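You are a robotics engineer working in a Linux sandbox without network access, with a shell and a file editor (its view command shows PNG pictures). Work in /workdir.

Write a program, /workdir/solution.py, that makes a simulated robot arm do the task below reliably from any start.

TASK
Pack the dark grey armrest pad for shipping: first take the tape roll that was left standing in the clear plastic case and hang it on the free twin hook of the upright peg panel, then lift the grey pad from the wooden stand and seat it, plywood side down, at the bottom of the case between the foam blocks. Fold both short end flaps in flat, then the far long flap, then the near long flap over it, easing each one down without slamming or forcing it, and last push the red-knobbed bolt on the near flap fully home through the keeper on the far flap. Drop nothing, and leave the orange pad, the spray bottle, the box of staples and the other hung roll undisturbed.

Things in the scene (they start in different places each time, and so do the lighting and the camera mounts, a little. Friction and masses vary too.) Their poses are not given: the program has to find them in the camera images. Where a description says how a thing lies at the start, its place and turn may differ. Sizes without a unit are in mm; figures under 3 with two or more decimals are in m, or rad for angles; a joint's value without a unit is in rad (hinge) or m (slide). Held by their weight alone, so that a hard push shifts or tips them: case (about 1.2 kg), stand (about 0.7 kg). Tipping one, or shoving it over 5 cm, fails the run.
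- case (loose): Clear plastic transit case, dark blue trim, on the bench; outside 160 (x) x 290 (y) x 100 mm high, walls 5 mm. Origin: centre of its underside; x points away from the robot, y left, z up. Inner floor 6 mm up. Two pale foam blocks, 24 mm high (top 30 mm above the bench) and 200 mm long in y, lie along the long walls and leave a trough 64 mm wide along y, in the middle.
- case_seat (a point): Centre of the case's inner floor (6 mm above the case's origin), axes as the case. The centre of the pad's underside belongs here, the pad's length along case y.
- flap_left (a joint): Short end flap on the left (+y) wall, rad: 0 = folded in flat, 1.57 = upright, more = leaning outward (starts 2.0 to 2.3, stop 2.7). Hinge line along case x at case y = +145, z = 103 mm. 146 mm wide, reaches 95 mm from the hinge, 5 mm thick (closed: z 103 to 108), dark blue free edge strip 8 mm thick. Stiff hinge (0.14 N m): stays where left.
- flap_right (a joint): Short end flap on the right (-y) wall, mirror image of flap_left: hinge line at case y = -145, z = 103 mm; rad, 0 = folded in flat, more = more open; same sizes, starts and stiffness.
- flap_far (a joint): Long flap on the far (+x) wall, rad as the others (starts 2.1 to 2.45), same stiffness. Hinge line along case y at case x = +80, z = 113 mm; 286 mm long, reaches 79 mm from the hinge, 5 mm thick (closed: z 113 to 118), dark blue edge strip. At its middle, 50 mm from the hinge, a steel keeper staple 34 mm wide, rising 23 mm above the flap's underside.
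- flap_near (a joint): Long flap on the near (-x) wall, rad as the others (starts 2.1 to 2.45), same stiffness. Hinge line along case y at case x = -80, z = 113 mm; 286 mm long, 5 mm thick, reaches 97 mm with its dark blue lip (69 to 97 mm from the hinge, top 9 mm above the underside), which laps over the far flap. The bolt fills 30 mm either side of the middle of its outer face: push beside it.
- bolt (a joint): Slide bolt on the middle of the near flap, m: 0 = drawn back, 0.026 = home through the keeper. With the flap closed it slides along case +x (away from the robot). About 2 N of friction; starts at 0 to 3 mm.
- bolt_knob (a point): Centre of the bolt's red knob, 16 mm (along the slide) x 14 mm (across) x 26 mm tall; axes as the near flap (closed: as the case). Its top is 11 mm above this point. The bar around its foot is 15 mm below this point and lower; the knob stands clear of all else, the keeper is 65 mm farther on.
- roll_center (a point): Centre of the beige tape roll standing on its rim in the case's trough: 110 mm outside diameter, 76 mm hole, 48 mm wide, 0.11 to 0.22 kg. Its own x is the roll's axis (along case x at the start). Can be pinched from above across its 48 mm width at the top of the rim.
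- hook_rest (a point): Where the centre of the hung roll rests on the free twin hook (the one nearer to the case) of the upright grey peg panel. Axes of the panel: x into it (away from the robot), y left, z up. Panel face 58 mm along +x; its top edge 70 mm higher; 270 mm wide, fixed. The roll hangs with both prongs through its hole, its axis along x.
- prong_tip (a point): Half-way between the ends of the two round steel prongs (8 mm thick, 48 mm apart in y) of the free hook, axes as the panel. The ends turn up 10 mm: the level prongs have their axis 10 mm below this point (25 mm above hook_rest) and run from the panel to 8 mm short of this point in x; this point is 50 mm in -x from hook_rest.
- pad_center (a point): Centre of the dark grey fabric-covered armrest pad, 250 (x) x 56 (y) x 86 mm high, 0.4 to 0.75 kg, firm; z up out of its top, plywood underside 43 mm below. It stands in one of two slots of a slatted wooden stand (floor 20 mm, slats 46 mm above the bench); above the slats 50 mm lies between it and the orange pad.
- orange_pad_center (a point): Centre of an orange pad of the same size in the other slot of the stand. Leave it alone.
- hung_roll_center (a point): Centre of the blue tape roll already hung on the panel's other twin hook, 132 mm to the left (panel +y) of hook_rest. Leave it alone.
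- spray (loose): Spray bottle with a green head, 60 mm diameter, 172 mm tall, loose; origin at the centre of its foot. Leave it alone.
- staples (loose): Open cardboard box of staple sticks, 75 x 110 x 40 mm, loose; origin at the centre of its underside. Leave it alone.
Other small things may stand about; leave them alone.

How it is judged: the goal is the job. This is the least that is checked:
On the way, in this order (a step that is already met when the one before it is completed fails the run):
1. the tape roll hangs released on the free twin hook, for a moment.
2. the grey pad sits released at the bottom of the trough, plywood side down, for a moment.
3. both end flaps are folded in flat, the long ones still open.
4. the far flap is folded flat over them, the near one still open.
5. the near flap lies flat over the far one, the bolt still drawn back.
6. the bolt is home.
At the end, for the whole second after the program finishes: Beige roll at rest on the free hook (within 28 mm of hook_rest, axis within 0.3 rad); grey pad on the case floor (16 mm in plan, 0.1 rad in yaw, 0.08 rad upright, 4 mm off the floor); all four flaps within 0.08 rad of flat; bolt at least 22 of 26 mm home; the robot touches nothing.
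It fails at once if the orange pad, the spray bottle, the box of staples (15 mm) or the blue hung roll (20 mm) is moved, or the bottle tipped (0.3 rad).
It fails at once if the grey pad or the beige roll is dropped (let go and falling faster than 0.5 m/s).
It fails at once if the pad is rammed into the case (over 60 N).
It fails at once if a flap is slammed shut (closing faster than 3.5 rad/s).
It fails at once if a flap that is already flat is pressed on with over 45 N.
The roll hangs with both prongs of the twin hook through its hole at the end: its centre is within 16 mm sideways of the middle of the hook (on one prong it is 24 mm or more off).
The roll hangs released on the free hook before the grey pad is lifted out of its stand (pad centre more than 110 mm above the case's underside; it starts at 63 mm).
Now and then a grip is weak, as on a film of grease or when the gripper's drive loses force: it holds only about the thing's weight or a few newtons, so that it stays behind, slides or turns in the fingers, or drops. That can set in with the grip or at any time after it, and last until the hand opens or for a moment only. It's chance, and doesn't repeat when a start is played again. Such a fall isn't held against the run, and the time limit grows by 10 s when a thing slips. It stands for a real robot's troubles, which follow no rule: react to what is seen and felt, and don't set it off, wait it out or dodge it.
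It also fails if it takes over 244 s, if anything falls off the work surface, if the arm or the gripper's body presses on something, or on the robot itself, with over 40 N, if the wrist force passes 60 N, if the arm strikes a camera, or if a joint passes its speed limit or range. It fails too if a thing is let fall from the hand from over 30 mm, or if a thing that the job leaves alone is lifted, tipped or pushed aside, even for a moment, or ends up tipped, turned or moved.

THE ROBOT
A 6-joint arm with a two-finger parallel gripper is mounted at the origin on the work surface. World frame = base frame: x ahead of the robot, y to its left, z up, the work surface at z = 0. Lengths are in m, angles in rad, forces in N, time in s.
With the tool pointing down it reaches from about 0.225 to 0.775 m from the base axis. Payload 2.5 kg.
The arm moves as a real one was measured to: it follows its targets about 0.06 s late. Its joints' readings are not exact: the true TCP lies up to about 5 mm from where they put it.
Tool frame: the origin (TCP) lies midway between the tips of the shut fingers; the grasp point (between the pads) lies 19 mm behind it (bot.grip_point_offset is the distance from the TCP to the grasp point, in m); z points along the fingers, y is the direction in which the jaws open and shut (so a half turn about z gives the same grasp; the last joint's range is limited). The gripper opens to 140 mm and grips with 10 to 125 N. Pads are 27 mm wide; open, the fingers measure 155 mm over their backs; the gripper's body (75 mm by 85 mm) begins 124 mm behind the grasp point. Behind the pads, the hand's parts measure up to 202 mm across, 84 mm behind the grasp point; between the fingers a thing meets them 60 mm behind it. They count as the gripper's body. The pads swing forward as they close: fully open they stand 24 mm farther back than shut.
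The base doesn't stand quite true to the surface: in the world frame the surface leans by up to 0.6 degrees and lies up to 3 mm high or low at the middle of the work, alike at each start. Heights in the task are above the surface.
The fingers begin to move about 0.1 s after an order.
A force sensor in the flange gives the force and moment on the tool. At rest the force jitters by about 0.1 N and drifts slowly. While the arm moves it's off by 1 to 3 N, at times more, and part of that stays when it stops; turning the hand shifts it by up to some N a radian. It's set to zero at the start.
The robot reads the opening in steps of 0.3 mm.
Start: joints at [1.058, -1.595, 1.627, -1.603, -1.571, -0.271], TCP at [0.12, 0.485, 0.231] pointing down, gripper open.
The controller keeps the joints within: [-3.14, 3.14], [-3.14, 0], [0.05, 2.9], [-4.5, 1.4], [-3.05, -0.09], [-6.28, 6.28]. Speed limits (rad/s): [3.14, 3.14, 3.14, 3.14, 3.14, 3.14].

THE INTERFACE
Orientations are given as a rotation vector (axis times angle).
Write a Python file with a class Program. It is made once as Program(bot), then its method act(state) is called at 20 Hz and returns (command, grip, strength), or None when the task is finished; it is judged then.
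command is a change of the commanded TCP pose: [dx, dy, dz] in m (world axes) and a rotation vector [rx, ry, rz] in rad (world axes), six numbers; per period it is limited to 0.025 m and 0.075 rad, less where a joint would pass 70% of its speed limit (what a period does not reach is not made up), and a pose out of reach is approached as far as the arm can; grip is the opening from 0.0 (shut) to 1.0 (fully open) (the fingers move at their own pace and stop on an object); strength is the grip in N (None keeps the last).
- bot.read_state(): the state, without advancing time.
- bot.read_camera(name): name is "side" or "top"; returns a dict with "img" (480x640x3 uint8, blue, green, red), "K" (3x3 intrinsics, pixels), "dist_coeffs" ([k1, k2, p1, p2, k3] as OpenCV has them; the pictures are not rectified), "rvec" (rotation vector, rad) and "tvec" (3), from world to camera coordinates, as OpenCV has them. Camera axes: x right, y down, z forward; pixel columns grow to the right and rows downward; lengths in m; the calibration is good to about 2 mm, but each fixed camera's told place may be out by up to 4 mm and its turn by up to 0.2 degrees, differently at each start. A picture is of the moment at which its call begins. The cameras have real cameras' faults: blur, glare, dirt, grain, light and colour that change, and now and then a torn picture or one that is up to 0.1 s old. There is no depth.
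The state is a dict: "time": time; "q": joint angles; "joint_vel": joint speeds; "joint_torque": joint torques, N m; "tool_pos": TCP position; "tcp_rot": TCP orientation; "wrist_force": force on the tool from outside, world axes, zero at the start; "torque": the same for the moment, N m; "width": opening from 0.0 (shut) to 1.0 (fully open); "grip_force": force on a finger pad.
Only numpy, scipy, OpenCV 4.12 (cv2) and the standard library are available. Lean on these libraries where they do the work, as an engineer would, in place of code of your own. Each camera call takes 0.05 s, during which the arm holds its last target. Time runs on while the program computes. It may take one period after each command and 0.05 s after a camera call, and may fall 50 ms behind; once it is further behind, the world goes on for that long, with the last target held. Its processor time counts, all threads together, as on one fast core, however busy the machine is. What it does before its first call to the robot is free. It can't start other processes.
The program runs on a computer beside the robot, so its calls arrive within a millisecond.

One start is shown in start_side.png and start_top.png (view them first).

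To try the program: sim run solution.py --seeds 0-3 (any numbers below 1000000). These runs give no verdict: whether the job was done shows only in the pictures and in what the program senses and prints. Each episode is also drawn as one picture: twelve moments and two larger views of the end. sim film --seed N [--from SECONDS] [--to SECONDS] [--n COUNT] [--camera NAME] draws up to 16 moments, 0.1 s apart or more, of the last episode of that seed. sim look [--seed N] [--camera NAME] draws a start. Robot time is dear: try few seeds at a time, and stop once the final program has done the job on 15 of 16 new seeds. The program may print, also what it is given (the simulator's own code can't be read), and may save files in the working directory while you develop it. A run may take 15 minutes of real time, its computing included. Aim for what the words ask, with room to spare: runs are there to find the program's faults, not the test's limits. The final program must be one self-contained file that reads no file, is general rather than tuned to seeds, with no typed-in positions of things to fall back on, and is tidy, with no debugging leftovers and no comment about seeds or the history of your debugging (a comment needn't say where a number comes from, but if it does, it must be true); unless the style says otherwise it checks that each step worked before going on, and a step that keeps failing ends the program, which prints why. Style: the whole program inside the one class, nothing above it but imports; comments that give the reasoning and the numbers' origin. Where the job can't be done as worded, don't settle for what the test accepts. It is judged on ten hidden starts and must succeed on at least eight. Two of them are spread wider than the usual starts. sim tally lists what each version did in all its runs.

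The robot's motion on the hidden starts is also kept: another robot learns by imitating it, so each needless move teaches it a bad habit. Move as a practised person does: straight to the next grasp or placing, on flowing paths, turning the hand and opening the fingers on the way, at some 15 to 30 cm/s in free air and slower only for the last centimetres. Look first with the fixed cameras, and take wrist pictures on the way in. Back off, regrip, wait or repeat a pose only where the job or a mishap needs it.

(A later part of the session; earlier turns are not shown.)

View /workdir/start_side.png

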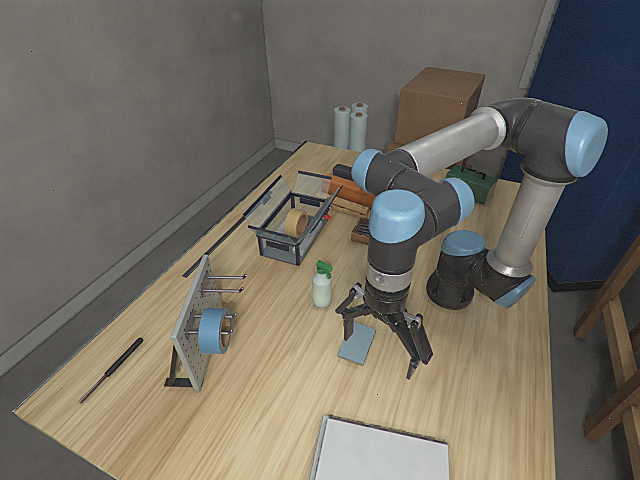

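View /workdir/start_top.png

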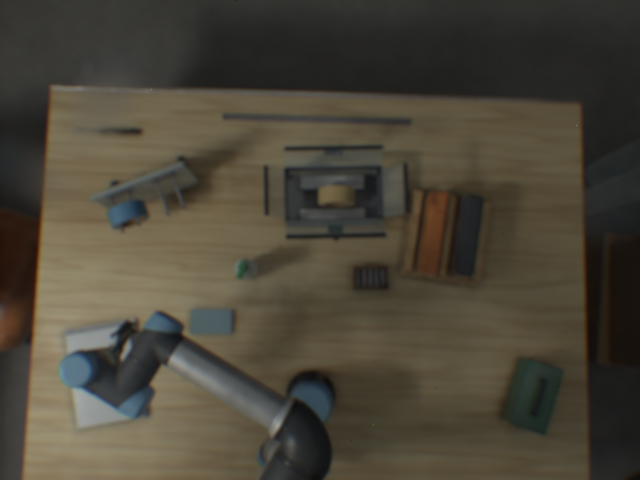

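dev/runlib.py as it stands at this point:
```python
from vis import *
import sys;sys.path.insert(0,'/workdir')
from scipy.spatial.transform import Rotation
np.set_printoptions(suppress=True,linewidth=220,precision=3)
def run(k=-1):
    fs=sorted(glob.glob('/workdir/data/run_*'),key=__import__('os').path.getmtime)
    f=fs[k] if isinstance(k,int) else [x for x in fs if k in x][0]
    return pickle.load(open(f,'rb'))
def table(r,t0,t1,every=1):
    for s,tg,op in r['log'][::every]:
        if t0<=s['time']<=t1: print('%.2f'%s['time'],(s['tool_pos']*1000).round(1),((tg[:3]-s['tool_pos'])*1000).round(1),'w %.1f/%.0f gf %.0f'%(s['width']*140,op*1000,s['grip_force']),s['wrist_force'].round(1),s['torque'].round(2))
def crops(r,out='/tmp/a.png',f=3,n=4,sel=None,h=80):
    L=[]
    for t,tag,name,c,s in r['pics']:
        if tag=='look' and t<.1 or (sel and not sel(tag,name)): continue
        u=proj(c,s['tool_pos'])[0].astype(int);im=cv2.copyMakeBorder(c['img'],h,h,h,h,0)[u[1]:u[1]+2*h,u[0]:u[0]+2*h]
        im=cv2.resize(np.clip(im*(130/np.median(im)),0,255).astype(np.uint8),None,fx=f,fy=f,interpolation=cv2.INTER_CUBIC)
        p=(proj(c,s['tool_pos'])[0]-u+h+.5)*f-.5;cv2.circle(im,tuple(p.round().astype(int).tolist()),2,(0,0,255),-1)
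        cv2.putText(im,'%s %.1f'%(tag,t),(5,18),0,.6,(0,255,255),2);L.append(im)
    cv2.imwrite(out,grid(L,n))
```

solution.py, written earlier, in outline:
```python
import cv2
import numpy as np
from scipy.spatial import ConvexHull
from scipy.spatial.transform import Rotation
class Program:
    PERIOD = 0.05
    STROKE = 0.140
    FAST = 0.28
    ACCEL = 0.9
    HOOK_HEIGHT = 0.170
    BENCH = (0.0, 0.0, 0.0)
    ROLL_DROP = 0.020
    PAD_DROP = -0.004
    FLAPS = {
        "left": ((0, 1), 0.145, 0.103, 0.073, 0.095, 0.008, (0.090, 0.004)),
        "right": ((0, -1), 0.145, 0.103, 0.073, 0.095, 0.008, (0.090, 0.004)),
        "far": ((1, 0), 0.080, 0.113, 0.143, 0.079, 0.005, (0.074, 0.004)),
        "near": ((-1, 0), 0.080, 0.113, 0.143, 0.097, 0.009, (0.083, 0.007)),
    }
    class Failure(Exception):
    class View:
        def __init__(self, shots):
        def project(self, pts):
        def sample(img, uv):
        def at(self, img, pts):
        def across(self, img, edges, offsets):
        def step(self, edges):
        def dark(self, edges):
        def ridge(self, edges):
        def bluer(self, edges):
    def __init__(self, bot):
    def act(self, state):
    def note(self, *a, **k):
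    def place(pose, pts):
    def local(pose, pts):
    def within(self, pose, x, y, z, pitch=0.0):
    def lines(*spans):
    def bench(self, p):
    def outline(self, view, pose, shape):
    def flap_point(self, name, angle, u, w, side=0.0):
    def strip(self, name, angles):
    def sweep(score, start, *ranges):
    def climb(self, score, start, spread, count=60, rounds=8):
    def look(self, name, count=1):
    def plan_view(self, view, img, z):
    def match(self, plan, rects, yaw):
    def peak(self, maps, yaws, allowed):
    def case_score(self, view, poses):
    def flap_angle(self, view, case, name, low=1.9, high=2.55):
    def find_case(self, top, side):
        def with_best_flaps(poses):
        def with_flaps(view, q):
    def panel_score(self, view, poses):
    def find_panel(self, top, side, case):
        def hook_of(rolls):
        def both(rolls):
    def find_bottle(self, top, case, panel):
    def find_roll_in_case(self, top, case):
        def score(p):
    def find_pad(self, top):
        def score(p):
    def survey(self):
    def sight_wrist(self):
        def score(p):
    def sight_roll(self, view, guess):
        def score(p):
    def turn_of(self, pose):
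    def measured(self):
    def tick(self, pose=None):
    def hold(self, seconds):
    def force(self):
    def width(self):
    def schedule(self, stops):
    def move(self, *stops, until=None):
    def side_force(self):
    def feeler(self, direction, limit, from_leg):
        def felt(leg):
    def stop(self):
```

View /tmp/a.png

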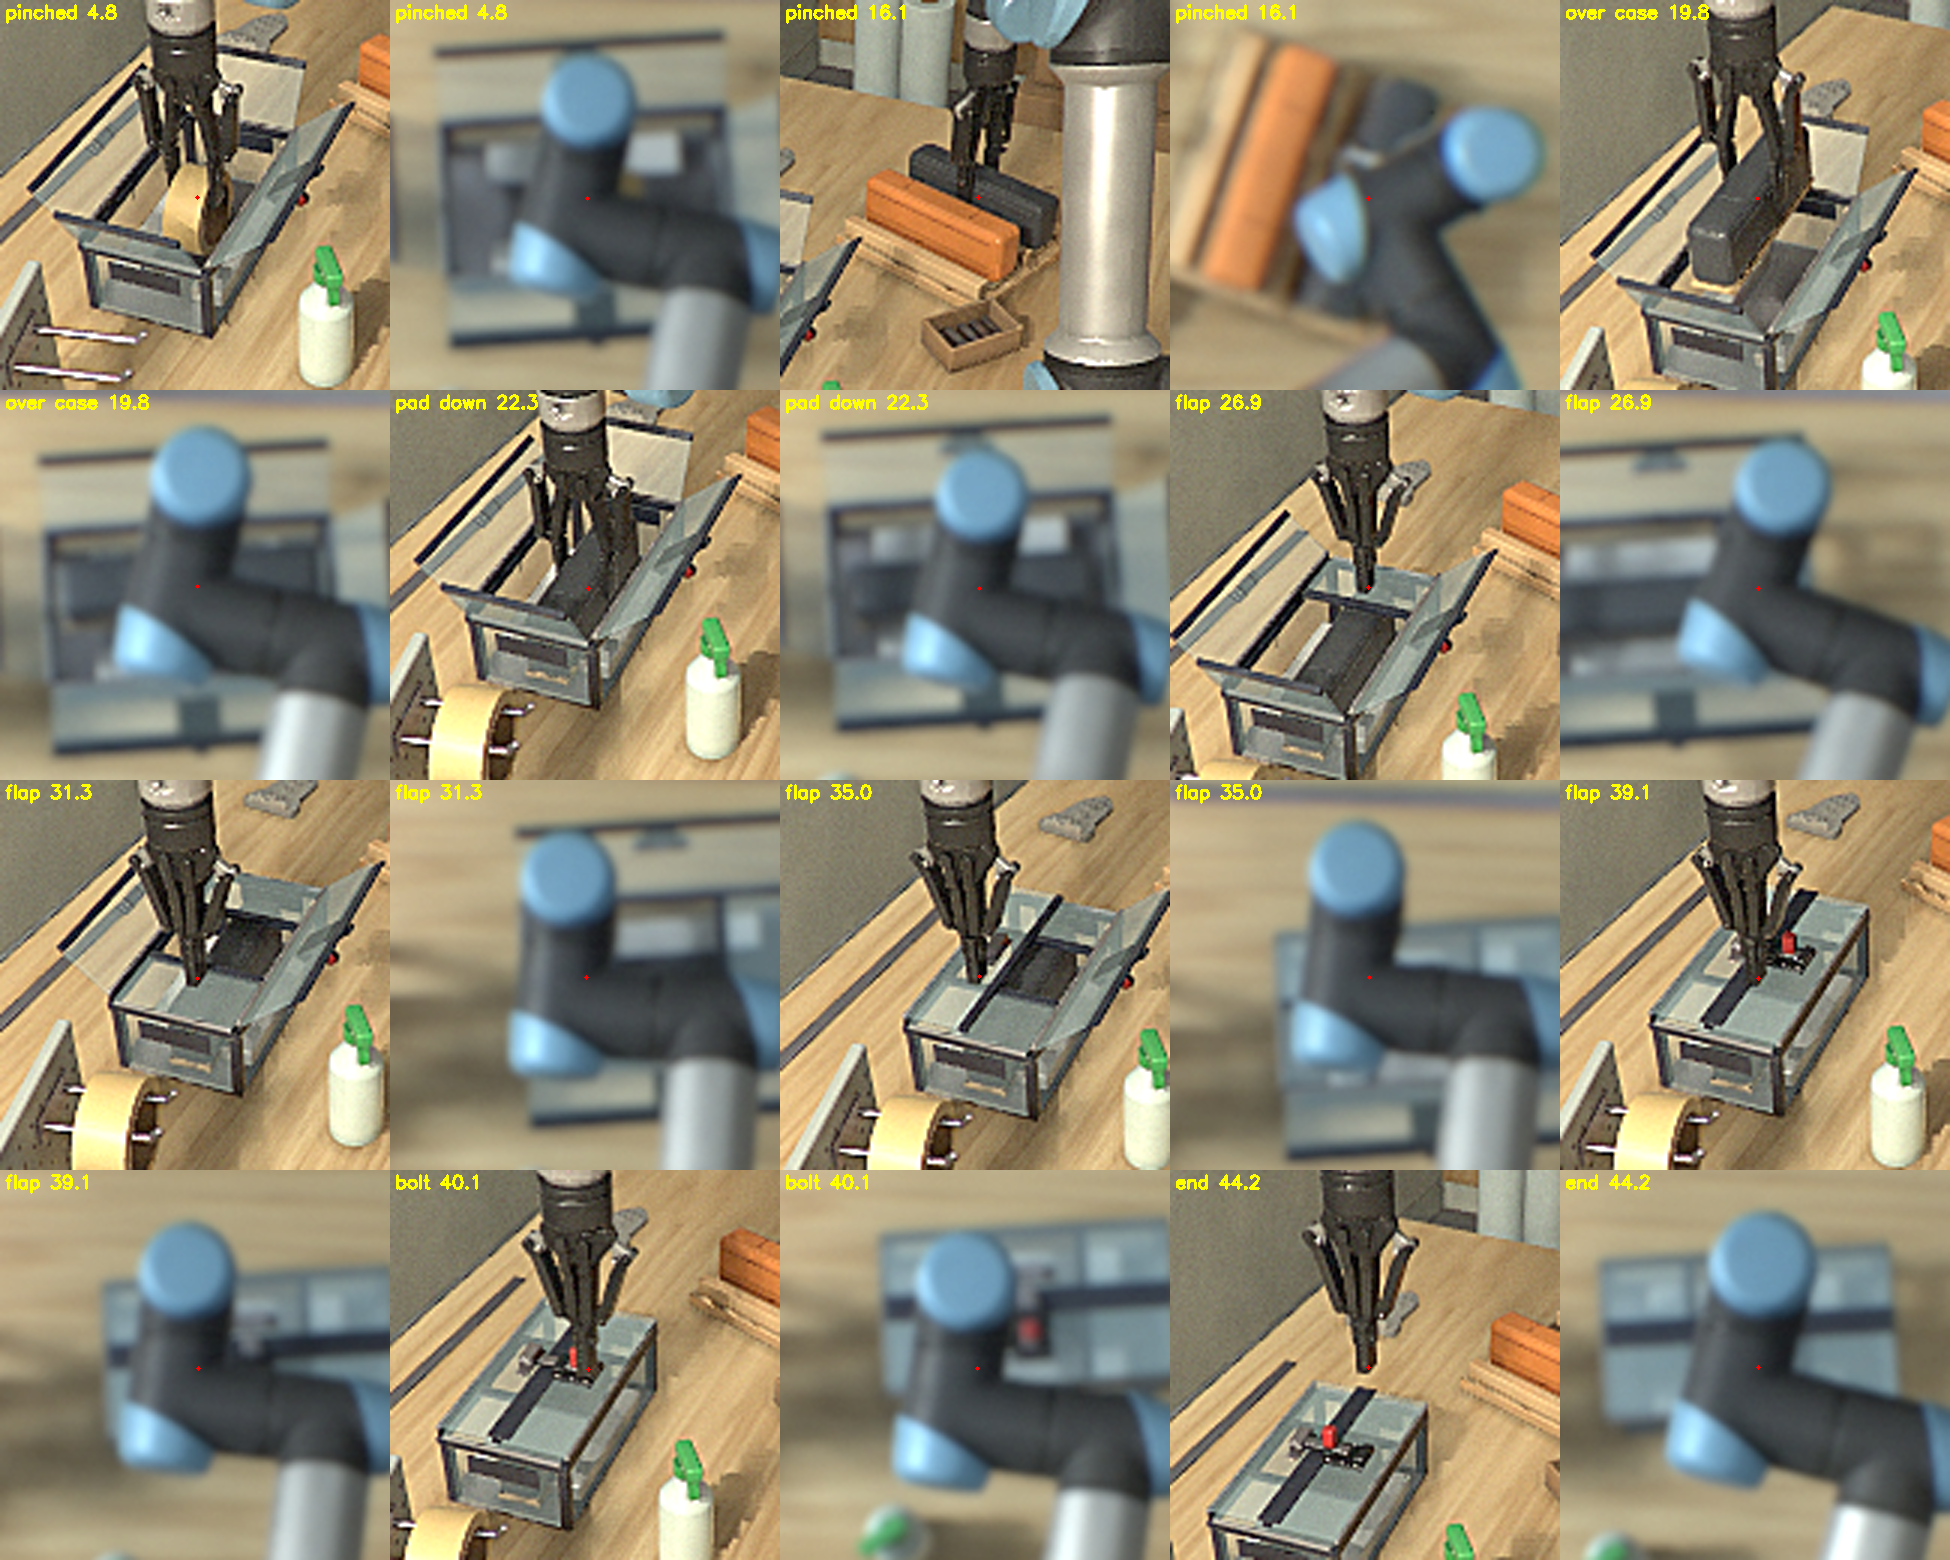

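```bash
cd /workdir/dev; python3 - <<'E'
from runlib import *
from solution import Program
p=Program(None);r=run()
P={(tag,n):(c,s) for t,tag,n,c,s in r['pics']}
def red(c,X):
    v=Program.View([c]);u=v.project(X).astype(int);w=cv2.GaussianBlur(v.red,(0,0),.8)[u[1]-14:u[1]+15,u[0]-14:u[0]+15];m=np.clip(w-.5*w.max(),0,None);yy,xx=np.mgrid[-14:15,-14:15]
    uv=u+[(m*xx).sum()/m.sum(),(m*yy).sum()/m.sum()];d=np.linalg.solve(v.matrix[:,:3],np.r_[uv,1]);return v.eye,d
cs,ct=r['fits']['case'][1],r['fits']['case'][0]
for t,tag,n,c,s in r['pics']:
    if t>39 and n=='side':
        o,d=red(c,p.place(cs,(-.03,0,.145)));a=p.local(cs,o);b=p.local(cs,o+d)-a;print(tag,(a-b*a[1]/b[1])*1000)
o,d=red(P['bolt','top'][0],p.place(ct,(-.03,0,.145)));a=p.local(ct,o);b=p.local(ct,o+d)-a;print((a+b*(.155-a[2])/b[2])*1000)
c,s=P['over case','side'];v=Program.View([c]);p.state=s;m=p.measured();m[2]+=.004;m[3]+=np.pi/2;m[:2]+=(cs-r['case'])[:2]
sc=lambda q:v.step(p.place(q,p.outline(v,q.mean(0),p.pad_shape)))
q=p.sweep(sc,m,(0,.012,.002),(1,.024,.002));q=p.climb(sc,q,[.001,.002,0,0,0.02,0]);print((q-m)*1000,sc(q[None]))
cv2.imwrite('/tmp/a.png',np.hstack([draw(v,it,(*(v.project(q[:3])-45).astype(int),90,90),9) for it in([],[(p.place(q,p.outline(v,q,p.pad_shape)),(0,0,255))])]))
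E
```

View /tmp/a.png

```text
flap [-29.128   0.    141.382]
bolt [-24.614  -0.    139.954]
end [ -5.189   0.    140.249]
[-29.484   2.482 155.   ]
[-3.01  18.562  0.    -0.    11.572  0.   ] [102.356]
```

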